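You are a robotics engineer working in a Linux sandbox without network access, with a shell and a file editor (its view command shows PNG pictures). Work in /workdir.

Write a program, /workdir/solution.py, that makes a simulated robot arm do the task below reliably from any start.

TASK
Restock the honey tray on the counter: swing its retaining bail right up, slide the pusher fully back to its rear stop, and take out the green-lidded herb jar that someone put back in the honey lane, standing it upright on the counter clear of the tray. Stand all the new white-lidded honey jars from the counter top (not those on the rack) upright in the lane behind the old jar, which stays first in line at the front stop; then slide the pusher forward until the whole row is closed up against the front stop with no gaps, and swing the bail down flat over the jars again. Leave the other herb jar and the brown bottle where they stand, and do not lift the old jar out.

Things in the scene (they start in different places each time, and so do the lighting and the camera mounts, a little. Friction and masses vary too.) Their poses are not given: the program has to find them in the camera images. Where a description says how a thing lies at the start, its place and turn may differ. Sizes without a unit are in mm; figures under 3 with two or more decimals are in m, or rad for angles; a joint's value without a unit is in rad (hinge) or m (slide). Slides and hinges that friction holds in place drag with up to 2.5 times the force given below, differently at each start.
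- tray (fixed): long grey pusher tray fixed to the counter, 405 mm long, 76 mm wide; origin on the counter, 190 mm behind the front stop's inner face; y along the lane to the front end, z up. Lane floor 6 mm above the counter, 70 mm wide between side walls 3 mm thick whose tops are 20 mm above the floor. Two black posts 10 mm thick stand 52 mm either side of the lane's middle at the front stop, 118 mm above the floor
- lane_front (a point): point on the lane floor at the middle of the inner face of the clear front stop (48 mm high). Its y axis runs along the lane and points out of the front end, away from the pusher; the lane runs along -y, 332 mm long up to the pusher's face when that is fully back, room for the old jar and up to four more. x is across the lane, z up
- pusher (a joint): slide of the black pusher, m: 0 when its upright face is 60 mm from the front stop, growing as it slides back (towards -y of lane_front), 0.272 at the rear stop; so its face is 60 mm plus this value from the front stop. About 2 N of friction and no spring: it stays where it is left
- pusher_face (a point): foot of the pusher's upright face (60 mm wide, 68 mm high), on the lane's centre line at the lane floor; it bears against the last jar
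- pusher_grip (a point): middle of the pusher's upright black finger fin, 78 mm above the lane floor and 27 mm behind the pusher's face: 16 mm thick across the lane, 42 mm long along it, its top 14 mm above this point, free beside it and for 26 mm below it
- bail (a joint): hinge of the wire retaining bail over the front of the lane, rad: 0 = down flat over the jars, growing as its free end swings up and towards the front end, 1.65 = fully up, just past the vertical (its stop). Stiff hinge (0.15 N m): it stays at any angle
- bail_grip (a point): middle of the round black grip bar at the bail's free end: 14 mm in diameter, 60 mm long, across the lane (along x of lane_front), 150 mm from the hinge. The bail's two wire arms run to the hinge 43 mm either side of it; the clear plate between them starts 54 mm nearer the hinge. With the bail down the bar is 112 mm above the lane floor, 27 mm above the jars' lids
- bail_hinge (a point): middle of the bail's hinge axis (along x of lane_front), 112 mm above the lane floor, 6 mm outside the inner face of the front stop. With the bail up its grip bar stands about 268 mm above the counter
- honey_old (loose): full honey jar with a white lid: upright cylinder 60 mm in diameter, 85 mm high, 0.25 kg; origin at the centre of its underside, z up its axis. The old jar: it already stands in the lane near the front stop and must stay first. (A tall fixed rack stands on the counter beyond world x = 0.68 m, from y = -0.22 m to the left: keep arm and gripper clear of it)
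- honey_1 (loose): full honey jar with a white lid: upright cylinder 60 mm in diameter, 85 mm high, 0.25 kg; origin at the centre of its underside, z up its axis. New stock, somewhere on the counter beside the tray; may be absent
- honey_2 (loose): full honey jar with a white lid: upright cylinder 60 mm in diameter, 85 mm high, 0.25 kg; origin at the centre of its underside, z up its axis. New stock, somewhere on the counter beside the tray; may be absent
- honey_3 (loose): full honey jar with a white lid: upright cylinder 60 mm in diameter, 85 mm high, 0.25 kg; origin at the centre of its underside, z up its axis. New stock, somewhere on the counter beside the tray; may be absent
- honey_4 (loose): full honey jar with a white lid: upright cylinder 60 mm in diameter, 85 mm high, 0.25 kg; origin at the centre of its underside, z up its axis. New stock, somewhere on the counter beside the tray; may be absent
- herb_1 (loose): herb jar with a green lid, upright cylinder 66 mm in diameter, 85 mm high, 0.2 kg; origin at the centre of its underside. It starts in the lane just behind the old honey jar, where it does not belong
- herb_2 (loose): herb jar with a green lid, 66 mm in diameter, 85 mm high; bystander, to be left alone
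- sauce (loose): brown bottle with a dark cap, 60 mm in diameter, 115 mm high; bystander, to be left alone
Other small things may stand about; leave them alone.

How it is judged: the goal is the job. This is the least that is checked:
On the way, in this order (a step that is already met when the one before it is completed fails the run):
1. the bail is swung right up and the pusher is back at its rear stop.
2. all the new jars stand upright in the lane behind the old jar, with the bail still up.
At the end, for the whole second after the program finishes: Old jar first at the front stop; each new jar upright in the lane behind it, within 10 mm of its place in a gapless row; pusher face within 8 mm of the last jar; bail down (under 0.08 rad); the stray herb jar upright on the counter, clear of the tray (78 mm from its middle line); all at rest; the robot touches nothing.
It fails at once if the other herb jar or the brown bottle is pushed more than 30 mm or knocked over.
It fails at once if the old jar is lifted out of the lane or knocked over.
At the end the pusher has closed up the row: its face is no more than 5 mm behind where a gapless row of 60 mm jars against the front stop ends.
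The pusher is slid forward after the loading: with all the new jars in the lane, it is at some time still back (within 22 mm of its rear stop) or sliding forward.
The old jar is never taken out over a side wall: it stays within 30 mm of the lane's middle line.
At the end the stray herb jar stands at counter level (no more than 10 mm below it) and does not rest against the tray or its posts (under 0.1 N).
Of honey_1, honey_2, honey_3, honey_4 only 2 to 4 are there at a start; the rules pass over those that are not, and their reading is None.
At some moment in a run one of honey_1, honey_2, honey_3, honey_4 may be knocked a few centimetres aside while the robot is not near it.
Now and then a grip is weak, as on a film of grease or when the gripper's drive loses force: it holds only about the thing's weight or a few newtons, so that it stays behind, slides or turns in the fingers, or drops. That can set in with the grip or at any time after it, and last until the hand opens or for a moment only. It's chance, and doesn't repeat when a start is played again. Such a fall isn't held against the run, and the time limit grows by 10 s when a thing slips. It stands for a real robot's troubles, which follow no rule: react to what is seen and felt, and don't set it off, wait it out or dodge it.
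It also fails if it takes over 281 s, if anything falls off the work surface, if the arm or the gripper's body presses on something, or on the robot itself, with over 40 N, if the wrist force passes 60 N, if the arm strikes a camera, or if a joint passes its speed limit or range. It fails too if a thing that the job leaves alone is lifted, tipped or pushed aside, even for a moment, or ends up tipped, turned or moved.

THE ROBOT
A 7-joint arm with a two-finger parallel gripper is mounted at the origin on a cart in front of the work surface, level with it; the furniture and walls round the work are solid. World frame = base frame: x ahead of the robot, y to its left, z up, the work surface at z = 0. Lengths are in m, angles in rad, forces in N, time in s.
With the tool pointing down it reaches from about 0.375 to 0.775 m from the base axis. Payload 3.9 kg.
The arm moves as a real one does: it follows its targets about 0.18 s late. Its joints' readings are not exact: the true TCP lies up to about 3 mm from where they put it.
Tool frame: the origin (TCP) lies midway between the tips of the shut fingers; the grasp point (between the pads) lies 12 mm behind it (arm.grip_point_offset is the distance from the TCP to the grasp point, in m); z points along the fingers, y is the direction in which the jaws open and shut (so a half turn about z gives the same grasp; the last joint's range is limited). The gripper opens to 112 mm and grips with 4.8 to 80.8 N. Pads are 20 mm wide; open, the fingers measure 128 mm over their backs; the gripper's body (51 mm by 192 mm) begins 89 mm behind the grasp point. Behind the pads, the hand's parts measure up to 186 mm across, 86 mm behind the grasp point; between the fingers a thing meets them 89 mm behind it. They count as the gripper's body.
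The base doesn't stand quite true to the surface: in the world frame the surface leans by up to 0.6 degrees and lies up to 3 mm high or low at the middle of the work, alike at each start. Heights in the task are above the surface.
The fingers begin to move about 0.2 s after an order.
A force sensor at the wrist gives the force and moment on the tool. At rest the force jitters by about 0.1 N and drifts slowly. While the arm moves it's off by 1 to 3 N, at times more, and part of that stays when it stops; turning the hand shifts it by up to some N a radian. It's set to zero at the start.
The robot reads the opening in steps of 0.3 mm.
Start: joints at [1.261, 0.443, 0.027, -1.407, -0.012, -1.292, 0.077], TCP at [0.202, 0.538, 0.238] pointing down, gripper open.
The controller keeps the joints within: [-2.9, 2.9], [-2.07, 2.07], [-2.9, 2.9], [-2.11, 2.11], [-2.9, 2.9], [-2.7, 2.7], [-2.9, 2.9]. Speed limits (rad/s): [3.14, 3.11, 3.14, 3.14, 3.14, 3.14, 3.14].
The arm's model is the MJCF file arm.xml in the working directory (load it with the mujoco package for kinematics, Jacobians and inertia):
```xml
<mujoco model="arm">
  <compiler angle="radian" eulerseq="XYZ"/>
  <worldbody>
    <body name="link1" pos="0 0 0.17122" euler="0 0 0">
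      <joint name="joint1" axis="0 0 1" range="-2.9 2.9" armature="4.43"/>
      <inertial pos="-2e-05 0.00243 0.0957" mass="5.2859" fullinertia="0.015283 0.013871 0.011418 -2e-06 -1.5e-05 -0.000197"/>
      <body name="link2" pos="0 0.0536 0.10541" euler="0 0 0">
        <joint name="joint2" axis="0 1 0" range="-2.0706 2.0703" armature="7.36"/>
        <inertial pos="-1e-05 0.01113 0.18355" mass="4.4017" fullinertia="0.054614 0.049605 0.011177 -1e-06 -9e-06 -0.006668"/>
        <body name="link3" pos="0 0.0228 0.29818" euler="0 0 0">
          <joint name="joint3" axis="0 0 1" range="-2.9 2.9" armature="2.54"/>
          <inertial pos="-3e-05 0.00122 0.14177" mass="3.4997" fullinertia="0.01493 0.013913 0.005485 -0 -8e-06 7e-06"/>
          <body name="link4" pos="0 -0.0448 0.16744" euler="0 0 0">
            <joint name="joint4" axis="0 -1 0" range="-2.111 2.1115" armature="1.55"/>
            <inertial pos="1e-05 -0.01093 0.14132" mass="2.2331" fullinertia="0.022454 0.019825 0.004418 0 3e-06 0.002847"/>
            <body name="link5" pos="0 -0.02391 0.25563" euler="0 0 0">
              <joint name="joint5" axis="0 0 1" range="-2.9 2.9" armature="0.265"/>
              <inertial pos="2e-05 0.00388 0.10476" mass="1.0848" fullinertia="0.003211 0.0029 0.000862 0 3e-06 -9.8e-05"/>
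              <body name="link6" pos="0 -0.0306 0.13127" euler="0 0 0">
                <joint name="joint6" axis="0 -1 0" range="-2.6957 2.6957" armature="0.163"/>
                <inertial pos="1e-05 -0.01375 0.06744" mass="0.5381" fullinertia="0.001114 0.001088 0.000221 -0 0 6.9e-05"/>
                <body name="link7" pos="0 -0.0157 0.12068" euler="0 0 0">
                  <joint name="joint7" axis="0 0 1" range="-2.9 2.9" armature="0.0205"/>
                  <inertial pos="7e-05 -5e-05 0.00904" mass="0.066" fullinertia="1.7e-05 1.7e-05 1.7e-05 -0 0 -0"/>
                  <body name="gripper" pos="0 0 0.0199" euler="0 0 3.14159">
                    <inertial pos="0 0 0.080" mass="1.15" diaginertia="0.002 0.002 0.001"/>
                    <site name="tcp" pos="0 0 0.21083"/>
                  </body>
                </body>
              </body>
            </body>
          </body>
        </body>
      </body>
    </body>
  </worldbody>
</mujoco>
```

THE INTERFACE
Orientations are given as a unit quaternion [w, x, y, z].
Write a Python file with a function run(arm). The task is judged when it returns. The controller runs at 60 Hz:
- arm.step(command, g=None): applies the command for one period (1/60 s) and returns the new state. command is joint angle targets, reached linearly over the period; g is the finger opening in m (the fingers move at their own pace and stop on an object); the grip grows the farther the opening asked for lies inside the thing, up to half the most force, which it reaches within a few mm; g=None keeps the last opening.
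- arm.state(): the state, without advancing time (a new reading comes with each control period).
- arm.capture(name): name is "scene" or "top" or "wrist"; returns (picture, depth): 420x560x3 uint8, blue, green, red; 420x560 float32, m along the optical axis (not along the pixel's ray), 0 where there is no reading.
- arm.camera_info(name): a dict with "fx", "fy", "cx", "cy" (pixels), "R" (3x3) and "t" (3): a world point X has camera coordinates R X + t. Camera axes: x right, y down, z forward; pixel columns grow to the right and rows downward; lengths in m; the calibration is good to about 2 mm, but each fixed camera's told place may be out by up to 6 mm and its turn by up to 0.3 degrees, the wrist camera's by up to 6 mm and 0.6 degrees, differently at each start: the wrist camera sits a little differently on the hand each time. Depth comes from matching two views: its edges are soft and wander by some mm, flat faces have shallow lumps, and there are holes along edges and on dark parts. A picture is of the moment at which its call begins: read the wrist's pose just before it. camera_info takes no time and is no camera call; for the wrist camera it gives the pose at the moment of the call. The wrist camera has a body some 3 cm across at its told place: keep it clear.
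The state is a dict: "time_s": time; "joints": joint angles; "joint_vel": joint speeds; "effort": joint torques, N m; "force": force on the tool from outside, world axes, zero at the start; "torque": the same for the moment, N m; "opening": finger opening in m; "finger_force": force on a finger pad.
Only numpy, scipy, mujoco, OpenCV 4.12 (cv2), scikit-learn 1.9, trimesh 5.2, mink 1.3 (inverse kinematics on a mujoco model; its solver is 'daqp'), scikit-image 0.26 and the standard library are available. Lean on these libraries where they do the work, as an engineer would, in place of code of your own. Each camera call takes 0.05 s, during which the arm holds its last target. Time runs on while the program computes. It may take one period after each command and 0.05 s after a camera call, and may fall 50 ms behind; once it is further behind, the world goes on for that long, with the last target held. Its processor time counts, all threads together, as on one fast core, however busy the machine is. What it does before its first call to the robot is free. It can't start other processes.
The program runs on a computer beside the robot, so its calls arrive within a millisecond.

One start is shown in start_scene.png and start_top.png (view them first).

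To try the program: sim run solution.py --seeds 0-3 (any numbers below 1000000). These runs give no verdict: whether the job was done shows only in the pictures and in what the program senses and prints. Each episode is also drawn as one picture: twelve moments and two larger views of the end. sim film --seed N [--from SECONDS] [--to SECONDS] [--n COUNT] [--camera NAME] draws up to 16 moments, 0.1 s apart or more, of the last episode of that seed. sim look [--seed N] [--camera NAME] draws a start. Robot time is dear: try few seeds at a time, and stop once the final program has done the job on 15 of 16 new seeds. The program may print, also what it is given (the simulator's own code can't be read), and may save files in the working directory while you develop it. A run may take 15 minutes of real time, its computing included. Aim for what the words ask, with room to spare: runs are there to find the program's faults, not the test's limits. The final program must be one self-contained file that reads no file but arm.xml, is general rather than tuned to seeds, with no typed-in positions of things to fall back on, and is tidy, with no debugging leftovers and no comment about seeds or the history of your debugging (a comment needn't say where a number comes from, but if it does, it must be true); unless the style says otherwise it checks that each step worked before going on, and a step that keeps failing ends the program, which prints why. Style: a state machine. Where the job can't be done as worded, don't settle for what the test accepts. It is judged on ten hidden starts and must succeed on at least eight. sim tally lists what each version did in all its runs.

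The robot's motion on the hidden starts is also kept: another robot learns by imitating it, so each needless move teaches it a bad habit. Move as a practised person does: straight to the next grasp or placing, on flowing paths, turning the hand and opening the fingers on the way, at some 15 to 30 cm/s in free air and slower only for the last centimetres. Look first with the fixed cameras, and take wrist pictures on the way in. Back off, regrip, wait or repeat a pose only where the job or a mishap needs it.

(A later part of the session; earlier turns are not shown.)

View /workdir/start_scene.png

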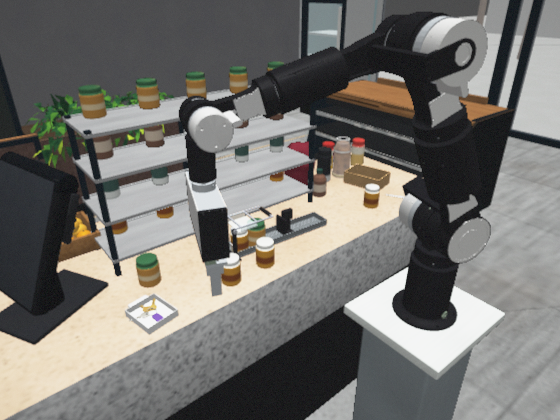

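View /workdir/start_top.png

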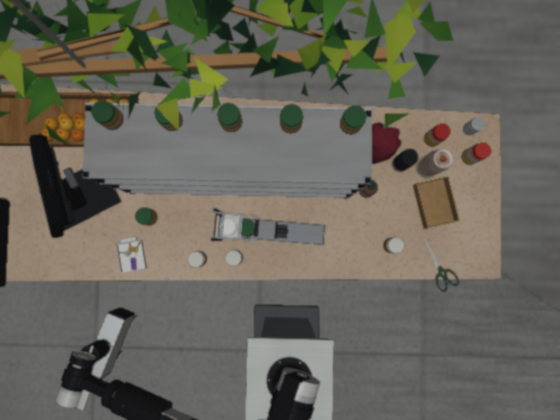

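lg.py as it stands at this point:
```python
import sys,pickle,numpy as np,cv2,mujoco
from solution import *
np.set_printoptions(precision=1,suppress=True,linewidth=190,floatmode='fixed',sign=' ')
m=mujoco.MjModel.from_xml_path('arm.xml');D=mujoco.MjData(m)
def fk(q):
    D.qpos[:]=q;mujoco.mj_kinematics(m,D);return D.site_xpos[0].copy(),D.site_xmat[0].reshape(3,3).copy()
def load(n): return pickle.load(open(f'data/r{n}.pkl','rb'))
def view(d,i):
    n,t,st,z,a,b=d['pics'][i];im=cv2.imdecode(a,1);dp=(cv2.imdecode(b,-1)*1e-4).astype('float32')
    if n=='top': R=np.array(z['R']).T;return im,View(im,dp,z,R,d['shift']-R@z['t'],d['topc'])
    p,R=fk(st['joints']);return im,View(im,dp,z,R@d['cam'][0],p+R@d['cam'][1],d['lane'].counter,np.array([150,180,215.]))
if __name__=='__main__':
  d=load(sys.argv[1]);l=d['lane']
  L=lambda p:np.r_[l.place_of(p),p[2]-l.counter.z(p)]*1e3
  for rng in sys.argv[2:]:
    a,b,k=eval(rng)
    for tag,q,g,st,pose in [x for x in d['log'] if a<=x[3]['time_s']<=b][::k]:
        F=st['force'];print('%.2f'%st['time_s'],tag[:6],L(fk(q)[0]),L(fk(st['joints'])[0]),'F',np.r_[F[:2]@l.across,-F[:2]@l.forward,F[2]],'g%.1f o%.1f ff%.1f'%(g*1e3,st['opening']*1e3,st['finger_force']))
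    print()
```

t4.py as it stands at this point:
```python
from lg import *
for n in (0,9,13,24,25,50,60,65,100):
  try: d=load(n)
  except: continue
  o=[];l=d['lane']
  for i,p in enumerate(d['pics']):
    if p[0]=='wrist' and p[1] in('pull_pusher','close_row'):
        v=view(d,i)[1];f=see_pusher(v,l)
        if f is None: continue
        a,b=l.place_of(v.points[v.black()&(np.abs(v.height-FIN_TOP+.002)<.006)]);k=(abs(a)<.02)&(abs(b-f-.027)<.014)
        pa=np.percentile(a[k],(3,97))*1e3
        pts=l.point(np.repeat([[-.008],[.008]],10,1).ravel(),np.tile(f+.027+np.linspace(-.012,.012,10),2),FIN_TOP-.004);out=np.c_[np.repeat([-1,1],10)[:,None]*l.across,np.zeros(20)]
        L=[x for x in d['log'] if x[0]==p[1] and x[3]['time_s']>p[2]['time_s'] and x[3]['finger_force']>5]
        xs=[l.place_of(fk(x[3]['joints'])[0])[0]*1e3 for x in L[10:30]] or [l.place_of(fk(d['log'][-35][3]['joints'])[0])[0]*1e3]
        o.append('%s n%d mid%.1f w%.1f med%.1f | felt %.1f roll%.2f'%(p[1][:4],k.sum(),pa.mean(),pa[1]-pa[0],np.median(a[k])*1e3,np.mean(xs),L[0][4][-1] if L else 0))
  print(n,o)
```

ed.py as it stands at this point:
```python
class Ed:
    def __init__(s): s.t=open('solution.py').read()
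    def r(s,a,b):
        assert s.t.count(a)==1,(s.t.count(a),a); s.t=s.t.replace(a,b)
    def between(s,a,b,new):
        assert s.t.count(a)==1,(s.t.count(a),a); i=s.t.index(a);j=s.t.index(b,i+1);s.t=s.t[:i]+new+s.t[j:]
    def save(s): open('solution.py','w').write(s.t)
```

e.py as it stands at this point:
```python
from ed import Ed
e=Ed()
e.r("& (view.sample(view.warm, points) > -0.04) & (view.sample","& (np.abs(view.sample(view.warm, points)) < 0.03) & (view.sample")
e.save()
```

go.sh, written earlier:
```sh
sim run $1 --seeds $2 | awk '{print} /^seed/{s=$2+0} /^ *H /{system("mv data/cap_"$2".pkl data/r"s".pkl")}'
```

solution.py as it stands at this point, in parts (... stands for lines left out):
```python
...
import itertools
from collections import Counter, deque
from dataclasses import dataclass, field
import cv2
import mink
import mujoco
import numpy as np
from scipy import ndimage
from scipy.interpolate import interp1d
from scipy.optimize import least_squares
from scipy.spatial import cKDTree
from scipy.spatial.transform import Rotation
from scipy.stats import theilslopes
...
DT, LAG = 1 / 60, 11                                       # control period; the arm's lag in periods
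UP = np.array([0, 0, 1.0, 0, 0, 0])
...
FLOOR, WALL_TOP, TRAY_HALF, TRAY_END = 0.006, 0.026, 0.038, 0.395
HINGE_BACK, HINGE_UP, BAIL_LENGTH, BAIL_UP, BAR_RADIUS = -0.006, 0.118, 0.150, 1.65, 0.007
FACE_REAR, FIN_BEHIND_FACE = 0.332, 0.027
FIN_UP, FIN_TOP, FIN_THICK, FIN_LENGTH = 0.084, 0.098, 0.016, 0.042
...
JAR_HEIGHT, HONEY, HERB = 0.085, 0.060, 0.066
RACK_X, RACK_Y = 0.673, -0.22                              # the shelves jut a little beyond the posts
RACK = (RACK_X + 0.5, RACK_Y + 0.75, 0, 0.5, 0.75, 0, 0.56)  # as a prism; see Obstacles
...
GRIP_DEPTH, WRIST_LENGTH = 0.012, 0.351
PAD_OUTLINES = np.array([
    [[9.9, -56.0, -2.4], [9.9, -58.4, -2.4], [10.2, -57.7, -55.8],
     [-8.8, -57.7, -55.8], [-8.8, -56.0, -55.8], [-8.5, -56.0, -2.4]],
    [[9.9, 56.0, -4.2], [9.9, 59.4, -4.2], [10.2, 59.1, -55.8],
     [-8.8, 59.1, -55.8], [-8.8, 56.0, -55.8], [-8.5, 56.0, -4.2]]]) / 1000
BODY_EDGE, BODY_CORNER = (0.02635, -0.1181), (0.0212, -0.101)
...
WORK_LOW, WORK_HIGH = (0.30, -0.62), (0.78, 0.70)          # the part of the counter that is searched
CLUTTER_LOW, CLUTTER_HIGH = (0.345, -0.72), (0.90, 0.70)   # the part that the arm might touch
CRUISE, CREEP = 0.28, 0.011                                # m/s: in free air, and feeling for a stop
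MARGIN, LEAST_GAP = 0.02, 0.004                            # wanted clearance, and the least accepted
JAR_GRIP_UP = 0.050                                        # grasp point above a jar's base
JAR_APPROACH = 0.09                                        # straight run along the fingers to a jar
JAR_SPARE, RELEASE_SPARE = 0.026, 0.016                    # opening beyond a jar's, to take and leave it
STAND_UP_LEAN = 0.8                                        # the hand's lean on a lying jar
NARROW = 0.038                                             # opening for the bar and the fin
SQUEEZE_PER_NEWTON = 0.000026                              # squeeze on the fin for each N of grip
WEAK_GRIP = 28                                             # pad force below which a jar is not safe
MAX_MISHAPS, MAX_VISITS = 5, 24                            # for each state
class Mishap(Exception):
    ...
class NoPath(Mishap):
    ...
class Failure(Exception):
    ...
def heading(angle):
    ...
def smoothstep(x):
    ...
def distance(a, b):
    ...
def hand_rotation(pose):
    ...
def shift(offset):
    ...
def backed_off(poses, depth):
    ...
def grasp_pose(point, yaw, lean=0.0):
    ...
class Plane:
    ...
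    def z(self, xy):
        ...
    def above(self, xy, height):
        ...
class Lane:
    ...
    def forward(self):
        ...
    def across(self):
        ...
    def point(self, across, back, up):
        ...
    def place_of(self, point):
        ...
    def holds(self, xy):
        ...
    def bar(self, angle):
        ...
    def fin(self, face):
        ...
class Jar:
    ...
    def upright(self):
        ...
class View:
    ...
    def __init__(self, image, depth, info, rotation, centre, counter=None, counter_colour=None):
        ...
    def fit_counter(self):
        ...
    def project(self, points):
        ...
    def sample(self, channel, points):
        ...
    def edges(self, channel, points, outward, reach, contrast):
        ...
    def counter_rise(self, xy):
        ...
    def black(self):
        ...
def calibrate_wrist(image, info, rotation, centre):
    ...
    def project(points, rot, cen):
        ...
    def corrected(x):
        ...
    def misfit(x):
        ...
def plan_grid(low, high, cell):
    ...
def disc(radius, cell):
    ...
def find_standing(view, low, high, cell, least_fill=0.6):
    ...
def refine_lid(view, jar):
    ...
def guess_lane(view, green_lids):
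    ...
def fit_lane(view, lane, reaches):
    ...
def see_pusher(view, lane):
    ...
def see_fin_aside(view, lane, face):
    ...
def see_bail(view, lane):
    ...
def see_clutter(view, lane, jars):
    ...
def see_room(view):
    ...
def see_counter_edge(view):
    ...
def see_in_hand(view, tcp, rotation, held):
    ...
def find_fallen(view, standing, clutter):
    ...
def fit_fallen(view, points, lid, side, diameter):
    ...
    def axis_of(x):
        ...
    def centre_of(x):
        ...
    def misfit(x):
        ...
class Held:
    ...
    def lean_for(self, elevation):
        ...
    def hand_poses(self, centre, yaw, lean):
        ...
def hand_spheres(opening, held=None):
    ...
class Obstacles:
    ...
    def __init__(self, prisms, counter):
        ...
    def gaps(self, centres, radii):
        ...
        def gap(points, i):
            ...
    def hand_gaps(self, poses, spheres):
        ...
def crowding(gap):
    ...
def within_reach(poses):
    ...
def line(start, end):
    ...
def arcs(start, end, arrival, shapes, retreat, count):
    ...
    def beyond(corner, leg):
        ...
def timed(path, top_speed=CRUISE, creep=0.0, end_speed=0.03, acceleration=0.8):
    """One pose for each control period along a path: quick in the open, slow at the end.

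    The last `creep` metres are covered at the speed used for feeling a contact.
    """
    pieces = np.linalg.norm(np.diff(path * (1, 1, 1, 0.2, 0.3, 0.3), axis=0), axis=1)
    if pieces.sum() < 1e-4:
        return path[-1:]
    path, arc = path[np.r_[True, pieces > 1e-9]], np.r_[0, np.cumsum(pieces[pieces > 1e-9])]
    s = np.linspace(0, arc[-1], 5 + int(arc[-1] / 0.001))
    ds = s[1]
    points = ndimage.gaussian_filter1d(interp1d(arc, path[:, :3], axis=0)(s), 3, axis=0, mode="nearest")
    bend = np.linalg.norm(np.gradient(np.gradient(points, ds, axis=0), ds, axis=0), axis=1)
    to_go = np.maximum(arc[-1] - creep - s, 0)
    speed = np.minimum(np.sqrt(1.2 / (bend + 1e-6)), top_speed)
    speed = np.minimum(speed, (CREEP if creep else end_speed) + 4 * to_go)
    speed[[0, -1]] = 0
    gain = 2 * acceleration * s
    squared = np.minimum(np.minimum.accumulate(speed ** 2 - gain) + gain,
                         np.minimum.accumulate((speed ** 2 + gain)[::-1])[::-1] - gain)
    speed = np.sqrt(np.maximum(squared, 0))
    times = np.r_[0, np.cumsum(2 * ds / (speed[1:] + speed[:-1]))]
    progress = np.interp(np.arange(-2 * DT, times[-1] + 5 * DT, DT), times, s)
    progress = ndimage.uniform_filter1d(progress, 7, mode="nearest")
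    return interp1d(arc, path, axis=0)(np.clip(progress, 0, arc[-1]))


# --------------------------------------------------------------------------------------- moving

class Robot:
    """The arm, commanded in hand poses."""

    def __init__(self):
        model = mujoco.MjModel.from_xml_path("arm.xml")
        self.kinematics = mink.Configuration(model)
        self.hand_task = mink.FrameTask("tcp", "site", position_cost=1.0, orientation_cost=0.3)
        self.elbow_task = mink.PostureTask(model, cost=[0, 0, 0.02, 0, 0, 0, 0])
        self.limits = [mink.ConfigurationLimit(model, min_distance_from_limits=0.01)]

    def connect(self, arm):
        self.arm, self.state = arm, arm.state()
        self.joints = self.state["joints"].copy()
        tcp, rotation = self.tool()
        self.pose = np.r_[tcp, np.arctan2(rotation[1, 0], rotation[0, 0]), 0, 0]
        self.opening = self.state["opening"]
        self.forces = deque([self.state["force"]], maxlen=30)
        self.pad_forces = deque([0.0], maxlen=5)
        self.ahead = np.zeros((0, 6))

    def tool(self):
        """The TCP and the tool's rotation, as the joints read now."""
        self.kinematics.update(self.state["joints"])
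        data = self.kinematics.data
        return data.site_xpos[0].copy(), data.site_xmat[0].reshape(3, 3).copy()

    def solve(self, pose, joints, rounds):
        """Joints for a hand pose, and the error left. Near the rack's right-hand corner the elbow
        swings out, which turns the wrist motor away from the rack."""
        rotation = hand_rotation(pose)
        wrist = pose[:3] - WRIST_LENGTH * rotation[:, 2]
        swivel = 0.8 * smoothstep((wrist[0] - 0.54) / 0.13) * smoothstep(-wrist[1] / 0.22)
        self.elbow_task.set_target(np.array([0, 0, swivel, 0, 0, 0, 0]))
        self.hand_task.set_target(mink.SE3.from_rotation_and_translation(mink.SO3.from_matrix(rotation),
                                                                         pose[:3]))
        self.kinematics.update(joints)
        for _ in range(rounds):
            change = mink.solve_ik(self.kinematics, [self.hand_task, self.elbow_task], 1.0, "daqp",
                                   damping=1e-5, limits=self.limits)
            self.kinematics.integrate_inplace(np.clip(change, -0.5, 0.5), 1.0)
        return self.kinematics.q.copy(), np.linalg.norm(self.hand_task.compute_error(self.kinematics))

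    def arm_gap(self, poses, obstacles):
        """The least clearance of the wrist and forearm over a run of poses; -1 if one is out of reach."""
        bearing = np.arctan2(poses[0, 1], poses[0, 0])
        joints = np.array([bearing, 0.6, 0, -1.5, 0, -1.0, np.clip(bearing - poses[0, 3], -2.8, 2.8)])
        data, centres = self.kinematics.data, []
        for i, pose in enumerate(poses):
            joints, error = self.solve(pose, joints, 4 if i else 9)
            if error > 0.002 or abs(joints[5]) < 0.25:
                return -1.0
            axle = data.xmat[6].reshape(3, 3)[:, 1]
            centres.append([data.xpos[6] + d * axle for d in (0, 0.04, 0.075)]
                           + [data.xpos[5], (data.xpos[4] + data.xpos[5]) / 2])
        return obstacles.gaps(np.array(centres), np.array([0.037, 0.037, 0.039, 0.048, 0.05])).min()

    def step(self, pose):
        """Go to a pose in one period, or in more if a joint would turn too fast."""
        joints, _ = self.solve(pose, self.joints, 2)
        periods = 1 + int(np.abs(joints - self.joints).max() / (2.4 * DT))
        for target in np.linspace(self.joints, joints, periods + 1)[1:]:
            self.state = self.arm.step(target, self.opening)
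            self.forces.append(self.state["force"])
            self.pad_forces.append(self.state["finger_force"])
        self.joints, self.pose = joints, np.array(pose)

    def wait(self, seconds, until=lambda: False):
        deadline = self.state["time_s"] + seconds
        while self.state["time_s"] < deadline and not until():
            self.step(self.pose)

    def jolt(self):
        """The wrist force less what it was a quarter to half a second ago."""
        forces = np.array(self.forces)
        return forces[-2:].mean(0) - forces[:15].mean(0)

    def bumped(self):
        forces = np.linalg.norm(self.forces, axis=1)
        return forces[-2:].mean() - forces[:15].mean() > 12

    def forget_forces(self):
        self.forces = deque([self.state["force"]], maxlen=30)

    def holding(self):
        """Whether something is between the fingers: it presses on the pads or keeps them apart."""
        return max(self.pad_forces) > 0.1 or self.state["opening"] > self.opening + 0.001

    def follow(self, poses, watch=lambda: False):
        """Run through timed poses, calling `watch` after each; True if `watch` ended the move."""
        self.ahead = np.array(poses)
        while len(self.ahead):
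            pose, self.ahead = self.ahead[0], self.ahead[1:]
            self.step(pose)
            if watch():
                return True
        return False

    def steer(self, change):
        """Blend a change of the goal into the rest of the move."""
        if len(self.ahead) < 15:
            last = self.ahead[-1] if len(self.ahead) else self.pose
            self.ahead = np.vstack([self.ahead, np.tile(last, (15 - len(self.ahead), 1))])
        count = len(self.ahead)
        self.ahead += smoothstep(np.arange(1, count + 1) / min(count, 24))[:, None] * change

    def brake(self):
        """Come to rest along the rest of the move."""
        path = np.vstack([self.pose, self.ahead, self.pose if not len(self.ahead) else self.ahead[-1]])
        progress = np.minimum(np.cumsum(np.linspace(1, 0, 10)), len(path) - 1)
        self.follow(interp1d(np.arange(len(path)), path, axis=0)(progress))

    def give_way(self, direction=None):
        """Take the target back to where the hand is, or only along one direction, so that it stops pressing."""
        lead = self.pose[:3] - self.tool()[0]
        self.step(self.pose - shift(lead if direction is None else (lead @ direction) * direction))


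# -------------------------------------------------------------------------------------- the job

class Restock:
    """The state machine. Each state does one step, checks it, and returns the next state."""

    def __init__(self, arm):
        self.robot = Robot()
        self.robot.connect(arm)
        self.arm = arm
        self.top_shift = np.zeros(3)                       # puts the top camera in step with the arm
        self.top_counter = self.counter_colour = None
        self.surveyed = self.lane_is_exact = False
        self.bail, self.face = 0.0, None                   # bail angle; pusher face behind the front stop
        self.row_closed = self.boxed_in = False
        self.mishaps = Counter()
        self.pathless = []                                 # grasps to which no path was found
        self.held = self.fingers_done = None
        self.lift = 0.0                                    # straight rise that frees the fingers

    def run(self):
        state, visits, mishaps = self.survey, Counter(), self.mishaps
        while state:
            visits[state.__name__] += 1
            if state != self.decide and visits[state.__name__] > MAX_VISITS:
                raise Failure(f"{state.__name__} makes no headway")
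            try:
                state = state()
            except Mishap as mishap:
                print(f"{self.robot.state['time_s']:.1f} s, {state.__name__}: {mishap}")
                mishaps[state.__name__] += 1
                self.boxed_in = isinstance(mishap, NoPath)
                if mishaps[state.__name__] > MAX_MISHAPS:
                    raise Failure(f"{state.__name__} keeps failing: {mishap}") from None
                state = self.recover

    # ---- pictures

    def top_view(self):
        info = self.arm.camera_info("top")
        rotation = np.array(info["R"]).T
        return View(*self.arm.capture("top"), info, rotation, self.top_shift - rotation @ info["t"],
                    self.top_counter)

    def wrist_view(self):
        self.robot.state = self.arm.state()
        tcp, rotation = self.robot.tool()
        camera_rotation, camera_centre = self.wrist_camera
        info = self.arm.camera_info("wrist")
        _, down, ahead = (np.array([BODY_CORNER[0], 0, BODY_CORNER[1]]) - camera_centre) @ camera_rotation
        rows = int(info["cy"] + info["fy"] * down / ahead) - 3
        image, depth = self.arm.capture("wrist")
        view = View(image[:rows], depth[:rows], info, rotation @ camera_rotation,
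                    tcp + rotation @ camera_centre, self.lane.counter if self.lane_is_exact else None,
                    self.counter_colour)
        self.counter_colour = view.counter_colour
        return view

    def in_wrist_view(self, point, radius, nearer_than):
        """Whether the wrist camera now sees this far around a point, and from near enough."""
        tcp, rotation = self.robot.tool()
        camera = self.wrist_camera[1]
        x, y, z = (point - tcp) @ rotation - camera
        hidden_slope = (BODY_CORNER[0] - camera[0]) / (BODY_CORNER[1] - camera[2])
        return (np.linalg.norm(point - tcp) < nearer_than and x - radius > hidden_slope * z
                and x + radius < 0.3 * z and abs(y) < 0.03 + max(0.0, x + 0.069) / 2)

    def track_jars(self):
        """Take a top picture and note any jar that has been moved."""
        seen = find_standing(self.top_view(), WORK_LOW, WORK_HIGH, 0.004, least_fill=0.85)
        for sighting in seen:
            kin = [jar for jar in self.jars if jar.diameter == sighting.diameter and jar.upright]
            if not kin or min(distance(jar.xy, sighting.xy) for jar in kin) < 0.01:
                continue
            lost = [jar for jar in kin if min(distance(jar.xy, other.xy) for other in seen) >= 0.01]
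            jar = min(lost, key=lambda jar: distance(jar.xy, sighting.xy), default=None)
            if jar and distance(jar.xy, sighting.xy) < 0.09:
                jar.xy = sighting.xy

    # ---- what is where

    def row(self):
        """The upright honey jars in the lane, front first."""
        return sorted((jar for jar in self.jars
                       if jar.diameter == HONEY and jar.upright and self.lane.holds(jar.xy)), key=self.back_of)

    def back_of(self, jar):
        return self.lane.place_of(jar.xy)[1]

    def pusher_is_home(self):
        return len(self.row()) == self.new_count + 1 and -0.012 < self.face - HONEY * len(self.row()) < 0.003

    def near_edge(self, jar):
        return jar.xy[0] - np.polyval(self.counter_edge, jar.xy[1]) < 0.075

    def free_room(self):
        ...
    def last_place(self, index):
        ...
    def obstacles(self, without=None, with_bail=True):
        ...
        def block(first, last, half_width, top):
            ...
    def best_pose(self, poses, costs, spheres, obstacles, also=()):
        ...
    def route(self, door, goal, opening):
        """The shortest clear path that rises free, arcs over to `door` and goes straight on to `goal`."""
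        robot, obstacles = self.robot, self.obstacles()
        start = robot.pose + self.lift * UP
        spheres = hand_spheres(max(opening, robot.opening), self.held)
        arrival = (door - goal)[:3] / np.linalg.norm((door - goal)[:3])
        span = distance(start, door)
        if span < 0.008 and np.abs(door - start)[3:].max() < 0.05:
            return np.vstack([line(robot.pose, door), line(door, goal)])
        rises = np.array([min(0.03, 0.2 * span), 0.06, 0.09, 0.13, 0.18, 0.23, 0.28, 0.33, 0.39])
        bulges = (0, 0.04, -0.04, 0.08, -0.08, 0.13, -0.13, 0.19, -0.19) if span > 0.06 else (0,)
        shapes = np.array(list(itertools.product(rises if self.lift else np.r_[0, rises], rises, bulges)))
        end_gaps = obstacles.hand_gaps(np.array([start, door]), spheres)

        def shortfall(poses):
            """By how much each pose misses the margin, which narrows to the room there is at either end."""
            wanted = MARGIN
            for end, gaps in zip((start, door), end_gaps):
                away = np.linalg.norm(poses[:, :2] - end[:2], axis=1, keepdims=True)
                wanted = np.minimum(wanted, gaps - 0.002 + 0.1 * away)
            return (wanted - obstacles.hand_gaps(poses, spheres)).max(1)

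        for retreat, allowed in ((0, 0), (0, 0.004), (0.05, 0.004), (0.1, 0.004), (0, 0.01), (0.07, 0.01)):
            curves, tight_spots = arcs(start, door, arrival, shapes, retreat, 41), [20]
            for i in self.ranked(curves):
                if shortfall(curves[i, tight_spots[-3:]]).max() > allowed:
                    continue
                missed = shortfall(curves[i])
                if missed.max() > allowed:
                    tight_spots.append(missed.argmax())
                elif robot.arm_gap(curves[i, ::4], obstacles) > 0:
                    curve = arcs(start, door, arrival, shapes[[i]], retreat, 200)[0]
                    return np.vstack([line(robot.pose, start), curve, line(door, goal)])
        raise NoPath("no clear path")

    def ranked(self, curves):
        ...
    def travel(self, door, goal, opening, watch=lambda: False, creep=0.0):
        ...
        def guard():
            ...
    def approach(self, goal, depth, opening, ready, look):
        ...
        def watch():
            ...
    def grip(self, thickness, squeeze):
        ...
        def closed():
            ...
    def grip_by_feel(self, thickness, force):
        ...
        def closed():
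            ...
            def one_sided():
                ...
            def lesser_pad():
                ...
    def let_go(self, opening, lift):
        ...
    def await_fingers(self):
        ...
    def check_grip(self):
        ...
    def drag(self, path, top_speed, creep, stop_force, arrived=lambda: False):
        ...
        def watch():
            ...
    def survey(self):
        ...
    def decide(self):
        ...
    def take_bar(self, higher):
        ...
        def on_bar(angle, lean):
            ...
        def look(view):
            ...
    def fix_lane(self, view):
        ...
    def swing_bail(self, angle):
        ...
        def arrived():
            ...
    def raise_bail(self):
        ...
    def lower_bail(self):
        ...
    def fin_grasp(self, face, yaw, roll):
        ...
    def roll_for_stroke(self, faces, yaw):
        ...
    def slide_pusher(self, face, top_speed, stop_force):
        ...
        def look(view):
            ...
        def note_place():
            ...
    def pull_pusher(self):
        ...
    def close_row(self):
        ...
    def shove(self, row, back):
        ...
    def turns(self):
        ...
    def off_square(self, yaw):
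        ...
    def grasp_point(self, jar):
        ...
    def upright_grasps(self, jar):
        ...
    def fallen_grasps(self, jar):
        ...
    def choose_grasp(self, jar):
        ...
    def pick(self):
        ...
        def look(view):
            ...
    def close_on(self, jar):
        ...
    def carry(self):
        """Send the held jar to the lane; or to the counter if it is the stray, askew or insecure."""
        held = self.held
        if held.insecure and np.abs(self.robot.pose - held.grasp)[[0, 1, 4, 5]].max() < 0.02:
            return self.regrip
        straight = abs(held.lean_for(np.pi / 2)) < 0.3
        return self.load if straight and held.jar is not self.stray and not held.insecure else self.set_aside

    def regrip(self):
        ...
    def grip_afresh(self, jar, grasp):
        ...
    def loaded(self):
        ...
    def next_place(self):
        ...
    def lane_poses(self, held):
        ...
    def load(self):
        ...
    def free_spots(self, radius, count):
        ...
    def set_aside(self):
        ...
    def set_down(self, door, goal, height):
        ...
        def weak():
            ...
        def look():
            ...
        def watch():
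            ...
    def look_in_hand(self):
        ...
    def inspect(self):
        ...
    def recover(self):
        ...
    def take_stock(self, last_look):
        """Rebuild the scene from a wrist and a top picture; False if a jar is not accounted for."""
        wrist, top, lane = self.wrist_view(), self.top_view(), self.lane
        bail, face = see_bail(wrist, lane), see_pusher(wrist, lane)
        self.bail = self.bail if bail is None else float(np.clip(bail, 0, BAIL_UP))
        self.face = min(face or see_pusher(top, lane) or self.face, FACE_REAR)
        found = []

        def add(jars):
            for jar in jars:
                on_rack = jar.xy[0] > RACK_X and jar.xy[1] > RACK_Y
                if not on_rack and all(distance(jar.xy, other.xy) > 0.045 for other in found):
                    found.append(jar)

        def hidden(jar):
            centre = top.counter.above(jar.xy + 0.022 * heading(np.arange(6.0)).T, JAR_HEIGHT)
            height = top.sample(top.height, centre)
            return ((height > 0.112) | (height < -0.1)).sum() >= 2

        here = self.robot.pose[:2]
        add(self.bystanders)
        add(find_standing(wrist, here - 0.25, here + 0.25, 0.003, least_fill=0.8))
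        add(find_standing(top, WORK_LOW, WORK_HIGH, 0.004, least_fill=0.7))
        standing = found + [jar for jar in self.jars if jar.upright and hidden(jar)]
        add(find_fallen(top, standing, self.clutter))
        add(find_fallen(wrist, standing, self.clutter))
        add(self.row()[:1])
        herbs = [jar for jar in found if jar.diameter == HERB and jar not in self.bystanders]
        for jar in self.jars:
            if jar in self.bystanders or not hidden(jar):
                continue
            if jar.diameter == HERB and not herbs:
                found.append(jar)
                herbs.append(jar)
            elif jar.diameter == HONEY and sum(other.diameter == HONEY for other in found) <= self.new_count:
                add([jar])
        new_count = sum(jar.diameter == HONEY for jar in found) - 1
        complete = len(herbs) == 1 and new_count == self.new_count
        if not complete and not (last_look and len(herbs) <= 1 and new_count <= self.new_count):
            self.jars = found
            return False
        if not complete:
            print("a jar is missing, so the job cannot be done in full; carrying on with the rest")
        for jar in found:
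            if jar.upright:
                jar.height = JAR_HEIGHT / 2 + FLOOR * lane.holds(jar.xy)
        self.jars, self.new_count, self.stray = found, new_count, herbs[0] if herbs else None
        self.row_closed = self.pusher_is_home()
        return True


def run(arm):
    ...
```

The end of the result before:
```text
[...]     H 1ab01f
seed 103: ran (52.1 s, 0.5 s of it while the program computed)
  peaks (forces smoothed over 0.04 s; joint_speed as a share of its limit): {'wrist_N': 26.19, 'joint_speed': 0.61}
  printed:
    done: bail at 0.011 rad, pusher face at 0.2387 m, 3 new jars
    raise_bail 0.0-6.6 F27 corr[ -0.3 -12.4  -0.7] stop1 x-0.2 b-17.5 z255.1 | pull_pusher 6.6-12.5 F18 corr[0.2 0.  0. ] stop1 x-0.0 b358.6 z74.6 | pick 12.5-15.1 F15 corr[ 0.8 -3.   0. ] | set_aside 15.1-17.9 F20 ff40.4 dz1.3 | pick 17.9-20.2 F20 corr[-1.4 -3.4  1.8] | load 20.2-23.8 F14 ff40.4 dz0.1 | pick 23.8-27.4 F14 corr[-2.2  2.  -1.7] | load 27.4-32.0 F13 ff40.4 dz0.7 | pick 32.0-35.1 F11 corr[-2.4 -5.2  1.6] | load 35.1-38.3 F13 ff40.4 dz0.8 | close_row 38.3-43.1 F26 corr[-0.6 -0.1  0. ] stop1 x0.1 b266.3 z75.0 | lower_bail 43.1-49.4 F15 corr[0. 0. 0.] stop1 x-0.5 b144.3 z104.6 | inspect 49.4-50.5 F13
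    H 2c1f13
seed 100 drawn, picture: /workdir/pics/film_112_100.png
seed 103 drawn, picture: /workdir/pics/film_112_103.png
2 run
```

```bash
cd /workdir && sim run solution.py --seeds 104-107
```

```text
seed 104: stopped at 36.71 s: the force at the wrist passed 60 N (36.71 s, 0.92 s of it while the program computed)
  peaks (forces smoothed over 0.04 s; joint_speed as a share of its limit): {'wrist_N': 63.13, 'joint_speed': 0.36}
seed 105: ran (50.91 s, 0.14 s of it while the program computed)
  peaks (forces smoothed over 0.04 s; joint_speed as a share of its limit): {'wrist_N': 29.17, 'joint_speed': 0.43}
  printed:
    done: bail at 0.013 rad, pusher face at 0.2383 m, 3 new jars
seed 106: ran (53.81 s, 0.14 s of it while the program computed)
  peaks (forces smoothed over 0.04 s; joint_speed as a share of its limit): {'wrist_N': 27.63, 'joint_speed': 0.49}
  printed:
    23.4 s: the grip is weak
    done: bail at 0.009 rad, pusher face at 0.1791 m, 2 new jars
seed 107: ran (45.62 s, 0.15 s of it while the program computed)
  peaks (forces smoothed over 0.04 s; joint_speed as a share of its limit): {'wrist_N': 34.93, 'joint_speed': 0.33}
  printed:
    done: bail at 0.011 rad, pusher face at 0.1795 m, 2 new jars
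seed 104 drawn, picture: /workdir/pics/film_116_104.png
seed 105 drawn, picture: /workdir/pics/film_116_105.png
seed 106 drawn, picture: /workdir/pics/film_116_106.png
seed 107 drawn, picture: /workdir/pics/film_116_107.png
4 run
```

View /workdir/pics/film_116_104.png

```bash
cd /workdir && sim film --seed 104 --from 33.5 --to 36.7 --n 8 --camera scene;  sim film --seed 104 --from 33.5 --to 36.7 --n 8 --camera wrist
```

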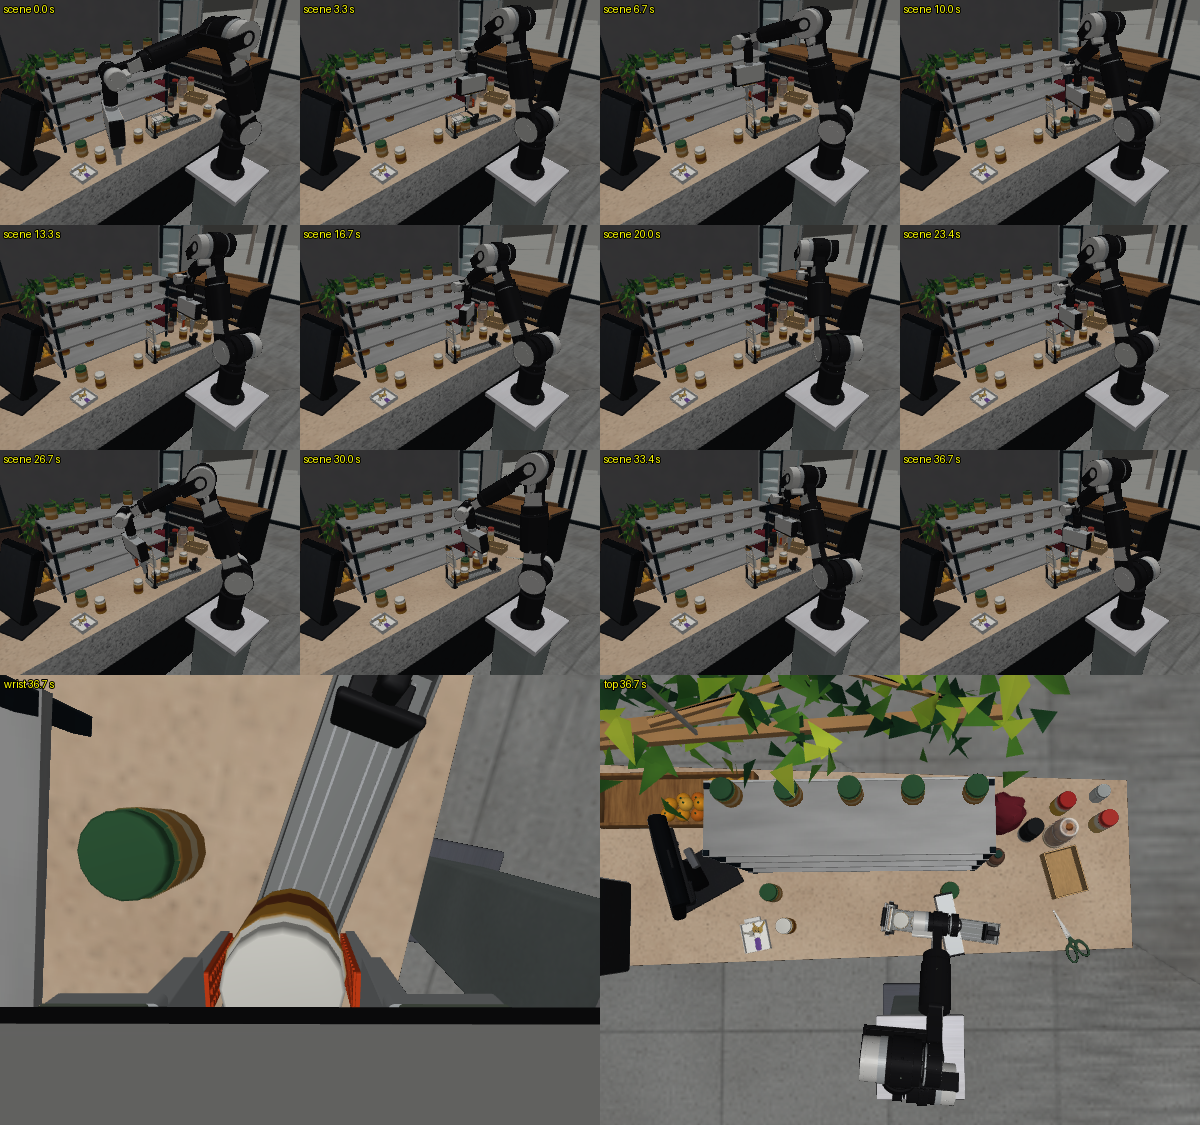

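```text
picture: /workdir/pics/part_7_104.png
picture: /workdir/pics/part_8_104.png
```

View /workdir/pics/part_7_104.png

View /workdir/pics/part_8_104.png

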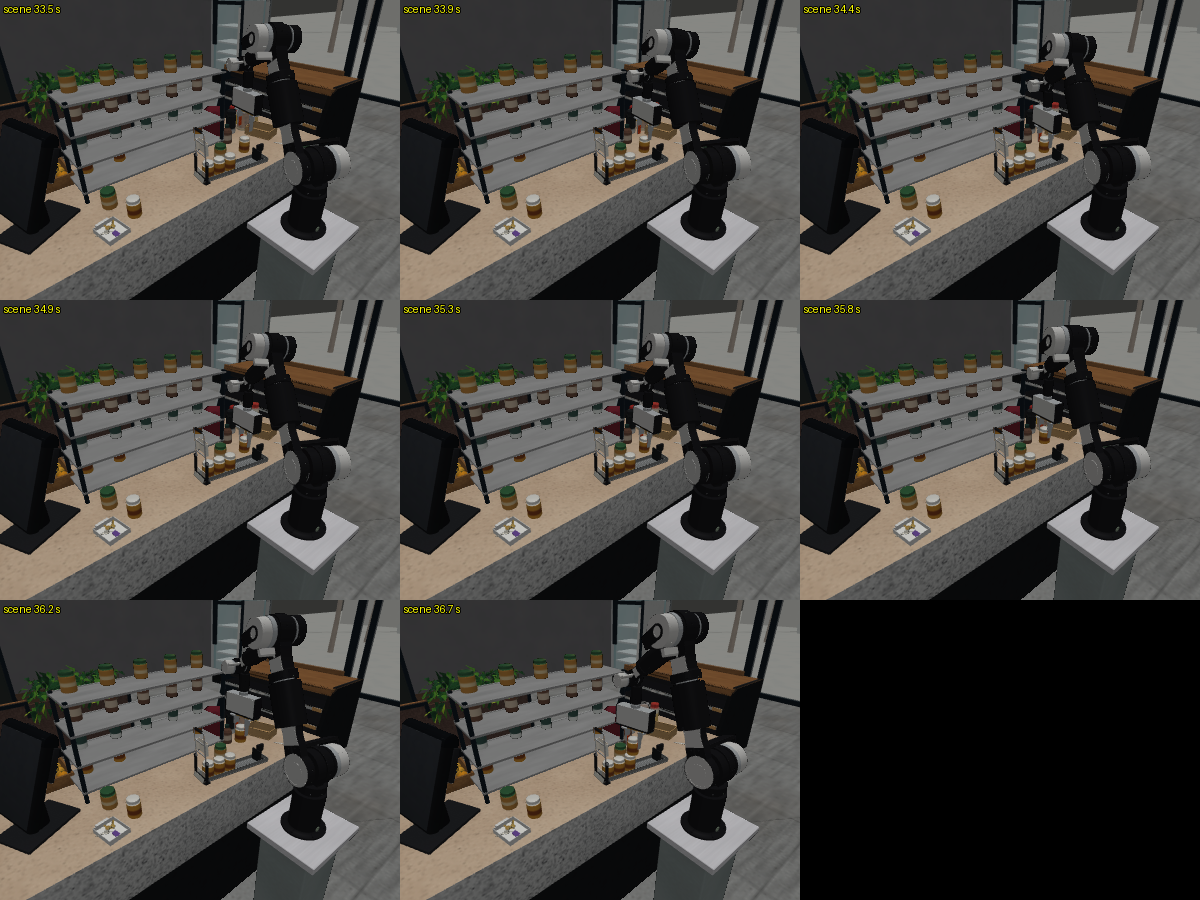

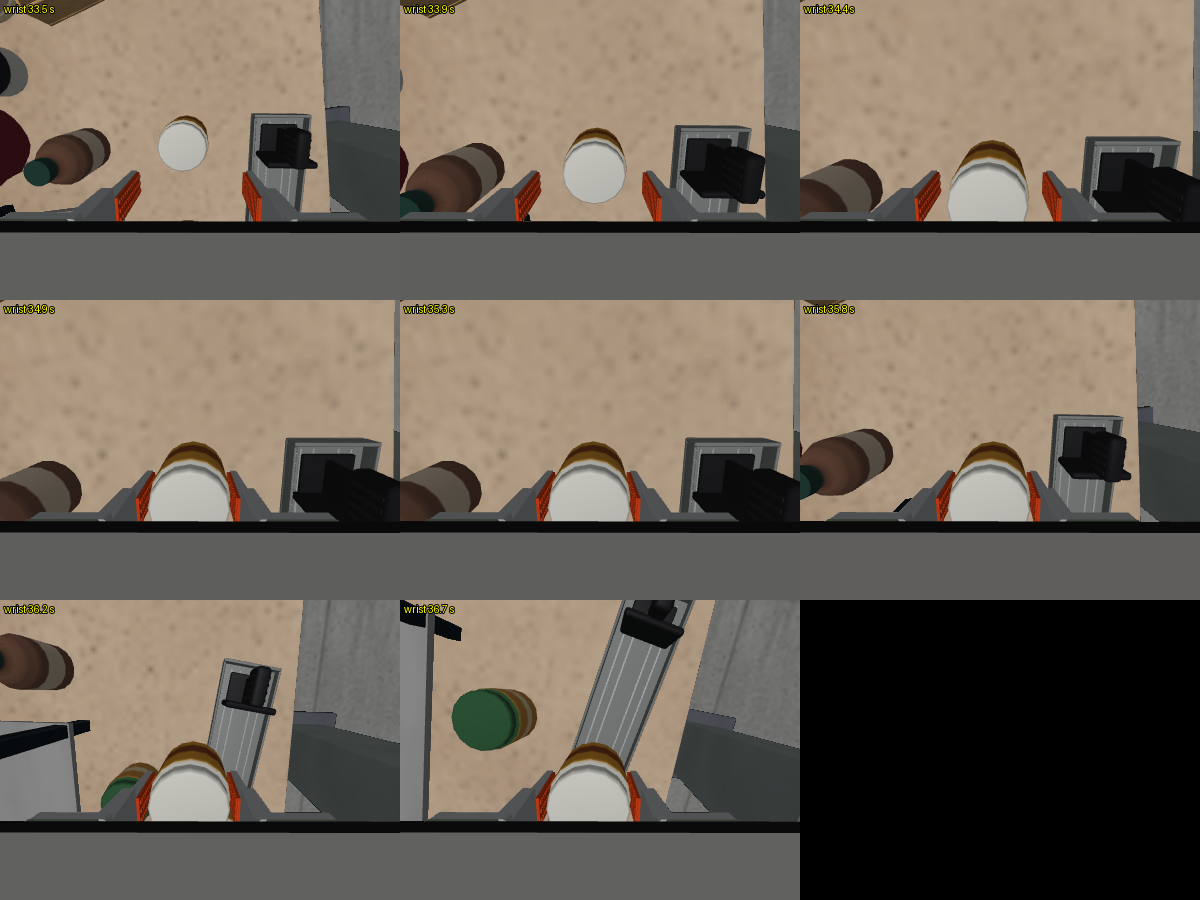

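```bash
cd /workdir && cat > t4.py <<'EOF'
from lg import *
for n in (100,103,0,13,60,9):
  d=load(n);l=d['lane'];print(n)
  for i,p in enumerate(d['pics']):
    if p[0]=='top' and i>1:
        v=view(d,i)[1];s=[j for j in find_standing(v,WORK_LOW,WORK_HIGH,.004,least_fill=.85) if abs(l.place_of(j.xy)[0])<.06 and 0<l.place_of(j.xy)[1]<.4]
        if s:print('  %.1f'%p[2]['time_s'],p[1],sorted([('%.0f,%.0f'%tuple(1e3*x for x in l.place_of(j.xy)[::-1])) for j in s]))
EOF
python t4.py
```

```text
100
  12.7 pull_pusher ['108,-2', '36,-1']
  17.9 set_aside ['34,0']
  21.2 pick ['31,-1']
  28.0 pick ['30,-2', '99,-5']
  31.5 load ['28,1']
  35.0 pick ['102,-1', '163,1', '32,-1']
  39.3 load ['37,-0', '99,-4']
  43.3 pick ['159,2', '219,6', '37,-0', '99,-1']
  48.1 load ['100,-5', '162,3', '34,-1']
  52.4 close_row ['147,-3', '210,4', '26,-3', '95,-2']
103
  12.5 pull_pusher ['113,-1', '42,3']
  17.9 set_aside ['41,3']
  20.2 pick ['41,-1']
  27.4 pick ['109,-4', '40,4']
  32.0 load ['34,1']
  35.1 pick ['110,-2', '168,-3', '41,4']
  38.3 load ['110,-6', '40,2']
  43.1 close_row ['152,3', '34,3', '89,-5']
0
  12.2 pull_pusher ['110,0', '35,2']
  17.8 set_aside ['37,2']
  20.8 pick ['36,2']
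  26.7 pick ['105,-0', '40,2']
  33.0 pick ['107,1', '160,1', '41,2']
  36.4 load ['109,-0', '161,1', '38,3']
  40.6 pick ['108,-0', '161,1', '220,4', '42,3']
  45.0 load ['105,-3', '155,-0', '38,3']
  49.0 close_row ['101,-1', '157,1', '206,3', '36,-2']
13
  0.2 survey ['113,0', '43,23', '58,-21']
  12.8 pull_pusher ['112,-0', '38,-7']
  18.6 set_aside ['37,-6']
  21.5 pick ['37,-6']
  28.5 pick ['42,-2', '95,-0']
  32.0 load ['42,-2', '99,0']
  35.1 pick ['153,1', '39,-2', '98,3']
  38.6 load ['42,-2', '89,5']
  42.4 pick ['155,5', '222,-4', '38,-2', '98,-0']
  46.9 load ['155,1', '37,-3', '98,2']
  51.6 close_row ['154,3', '208,2', '39,-8', '94,3']
60
  13.7 pull_pusher ['112,0', '37,-2']
  19.0 set_aside ['36,-3']
  22.1 pick ['37,-2']
  29.6 pick ['102,-3', '38,-2']
  34.0 load ['11,-7']
  37.6 pick ['104,-6', '168,1', '37,-2']
  40.0 regrip ['102,-2', '167,-2', '37,-2']
  43.6 load ['37,-2', '96,-2']
  49.8 close_row ['156,-1', '210,-1', '38,-2', '95,-1']
9
  12.3 pull_pusher ['112,1', '34,-4']
  17.9 set_aside ['36,-3']
  20.6 pick ['36,-1']
  24.4 recover ['36,-1']
  26.8 recover ['36,-5']
  29.9 recover ['37,-5']
  33.5 pick ['38,2']
  41.1 pick ['37,-1', '93,-3']
  45.6 load ['30,-1']
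  51.0 close_row ['37,1']
```

```bash
cd /workdir && cat > e.py <<'EOF'
from ed import Ed
e=Ed()
e.between('''    def track_jars(self):''','''    # ---- what is where''','''    def track_jars(self):
        """Take a top picture and note a jar that has been knocked aside, or back along the lane."""
        lane, row = self.lane, self.row()
        seen = find_standing(self.top_view(), WORK_LOW, WORK_HIGH, 0.004, least_fill=0.85)

        def same(jar, sighting):
            """The lids in the lane run together in the picture, which blurs their places."""
            return distance(jar.xy, sighting.xy) < (0.02 if lane.holds(jar.xy) else 0.01)

        lost = [jar for jar in self.jars if jar.upright and not any(same(jar, other) for other in seen)]
        for sighting in seen:
            in_hand = self.held and distance(self.held.jar.xy, sighting.xy) < 0.03
            kin = [jar for jar in lost if jar.diameter == sighting.diameter
                   and lane.holds(jar.xy) == lane.holds(sighting.xy) and distance(jar.xy, sighting.xy) < 0.09]
            if in_hand or not kin or any(same(jar, sighting) for jar in self.jars):
                continue
            jar = min(kin, key=lambda jar: distance(jar.xy, sighting.xy))
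            if not lane.holds(jar.xy):
                jar.xy = sighting.xy
            elif jar in row[1:][-1:] and self.back_of(sighting) > self.back_of(jar):
                jar.xy = lane.point(0.0, self.back_of(sighting), 0.0)[:2]

''')
e.r('''        end_gaps = obstacles.hand_gaps(np.array([start, door]), spheres)
''','''        end_gaps = obstacles.hand_gaps(np.array([start, door]), spheres)
        if end_gaps[1].min() < -0.006:
            raise NoPath("the way in is blocked")
''')
e.r('''        """Send the held jar to the lane; or to the counter if it is the stray, askew or insecure."""''','''        """Send the held jar to the lane; or to the counter if it is the stray, askew or insecure,
        or if a jar in the lane has to be moved first."""''')
e.r('''        return self.load if straight and held.jar is not self.stray and not held.insecure else self.set_aside
''','''        loadable = straight and held.jar is not self.stray and not held.insecure
        return self.load if loadable and self.loaded() == self.row() else self.set_aside
''')
e.r('''        add(find_standing(top, WORK_LOW, WORK_HIGH, 0.004, least_fill=0.7))
''','''        from_above = find_standing(top, WORK_LOW, WORK_HIGH, 0.004, least_fill=0.7)
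        add(jar for jar in self.row() if any(distance(jar.xy, other.xy) < 0.015 for other in from_above))
        add(from_above)
''')
e.save()
EOF
python e.py; (timeout 1500 python t2.py "range(0,27)" > o0.txt &  timeout 1500 python t2.py "range(27,54)" > o1.txt & timeout 1500 python t2.py "range(54,80)" >o2.txt; wait); grep -h "FAIL\| s, " o?.txt; cat o?.txt | wc -l;  timeout 600 python t6.py "range(0,8)" | cut -c1-90; sh go.sh dev.py 104
```

```text
80
0 0 ok [0.6  0.31] an-1.4 t21 0.24 y19 roll-0.30 | 0.13 y-168 | 0.09 y-168 lean0.80 | 0.22
0 1 ok [0.535 0.012] an4.5 t13 0.24 y0 lean0.80 | 0.11 y10 lean-0.77 | 0.13 y10 | 0.10 y0
1 0 ok [0.6  0.13] an-1.8 t16 0.32 y-25 lean0.80 roll-0.30 | 0.23 y-220 lean-0.77 | 0.13 y
1 1 ok [0.46  0.072] an4.9 t14 0.29 y0 lean0.80 | 0.08 y0 lean-0.77 | 0.13 y40 | 0.10 y0
2 0 ok [ 0.615 -0.035] an-0.2 t21 0.24 y-95 lean0.30 | 0.08 y9 lean0.30 | 0.09 y9 lean-0.8
2 1 ok [ 0.508 -0.038] an1.4 t20 0.24 y0 | 0.14 y9 | 0.09 y9 lean-0.80 | 0.10 y-20 lean0.7
3 0 ok [ 0.54 -0.32] an-0.4 t20 0.24 y-117 | 0.06 y-182 | 0.09 y-182 lean-0.80 | 0.07 y-17
3 1 ok [ 0.443 -0.118] an1.6 t20 0.24 y0 | 0.08 y-182 | 0.09 y-182 lean-0.80 | 0.10 y-170 
4 0 ok [0.555 0.19 ] an1.2 t15 0.24 y-11 lean-0.60 roll-0.30 | 0.18 y-120 lean0.97 | 0.13 
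4 1 ok [ 0.486 -0.146] an4.5 t16 0.24 y0 lean0.60 | 0.17 y-200 lean-0.97 T0.10 | 0.13 y-24
5 0 FAIL no room to grasp the jar at [ 0.62 -0.23] [ 0.615 -0.23 ] an2.1 t0 
5 1 ok [ 0.49  -0.028] an4.6 t14 0.24 y0 lean0.60 | 0.13 y20 lean-0.97 | 0.13 y50 lean-0.2
6 0 ok [0.435 0.115] an-3.0 t20 0.24 y-78 | 0.06 y3 | 0.09 y3 lean0.80 | 0.31 y40 lean-0.7
6 1 ok [0.533 0.058] an4.7 t13 0.24 y0 lean0.80 | 0.11 y20 lean-0.77 | 0.13 y20 | 0.10 y0
2.9 s, set_aside: no clear path
7 0 ok [0.57 0.37] an1.4 t6 0.24 y-3 lean-0.60 roll-0.30 | 0.25 y-3
7 1 ok [0.54  0.021] an1.5 t20 0.24 y0 | 0.08 y-174 | 0.09 y-174 lean-0.80 | 0.16 y-160 le
seed 104: ran (62.13 s, 0.78 s of it while the program computed)
  peaks (forces smoothed over 0.04 s; joint_speed as a share of its limit): {'wrist_N': 27.94, 'joint_speed': 0.36}
  printed:
    15.5 s: the grip is weak
    done: bail at 0.010 rad, pusher face at 0.2984 m, 4 new jars
    raise_bail 0.0-6.6 F23 corr[ 9.8 -1.1 -0.3] stop1 x0.9 b-17.9 z254.6 | pull_pusher 6.6-12.1 F18 corr[-1.3  0.2  0. ] stop1 x-0.8 b358.2 z74.0 | pick 12.1-14.7 F16 corr[-2.4 -0.5 -0.1] | set_aside 14.7-15.8 F5 ff6.1 dz45.0 | regrip 15.8-17.2 F2 | set_aside 17.2-20.2 F8 ff40.4 dz0.3 | pick 20.2-23.1 F4 corr[-3.  -0.8  0.3] | load 23.1-26.8 F15 ff40.4 dz-0.0 | pick 26.8-30.0 F12 corr[-3.   6.  -1.1] | load 30.0-33.9 F5 ff40.4 dz0.0 | pick 33.9-36.6 F4 corr[-2.4 -3.3 -0.2] | load 36.6-39.5 F18 ff40.4 dz0.3 | pick 39.5-43.7 F17 corr[-4.8  4.9 -1.3] | load 43.7-48.7 F17 ff40.4 dz0.5 | close_row 48.7-52.8 F30 corr[-1.4  0.2  0. ] stop1 x-0.8 b326.0 z74.7 | lower_bail 52.8-59.3 F17 corr[0. 0. 0.] stop1 x-0.7 b143.9 z103.4 | inspect 59.3-60.5 F15
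    H cc8ffe
seed 104 drawn, picture: /workdir/pics/film_117_104.png
1 run
```

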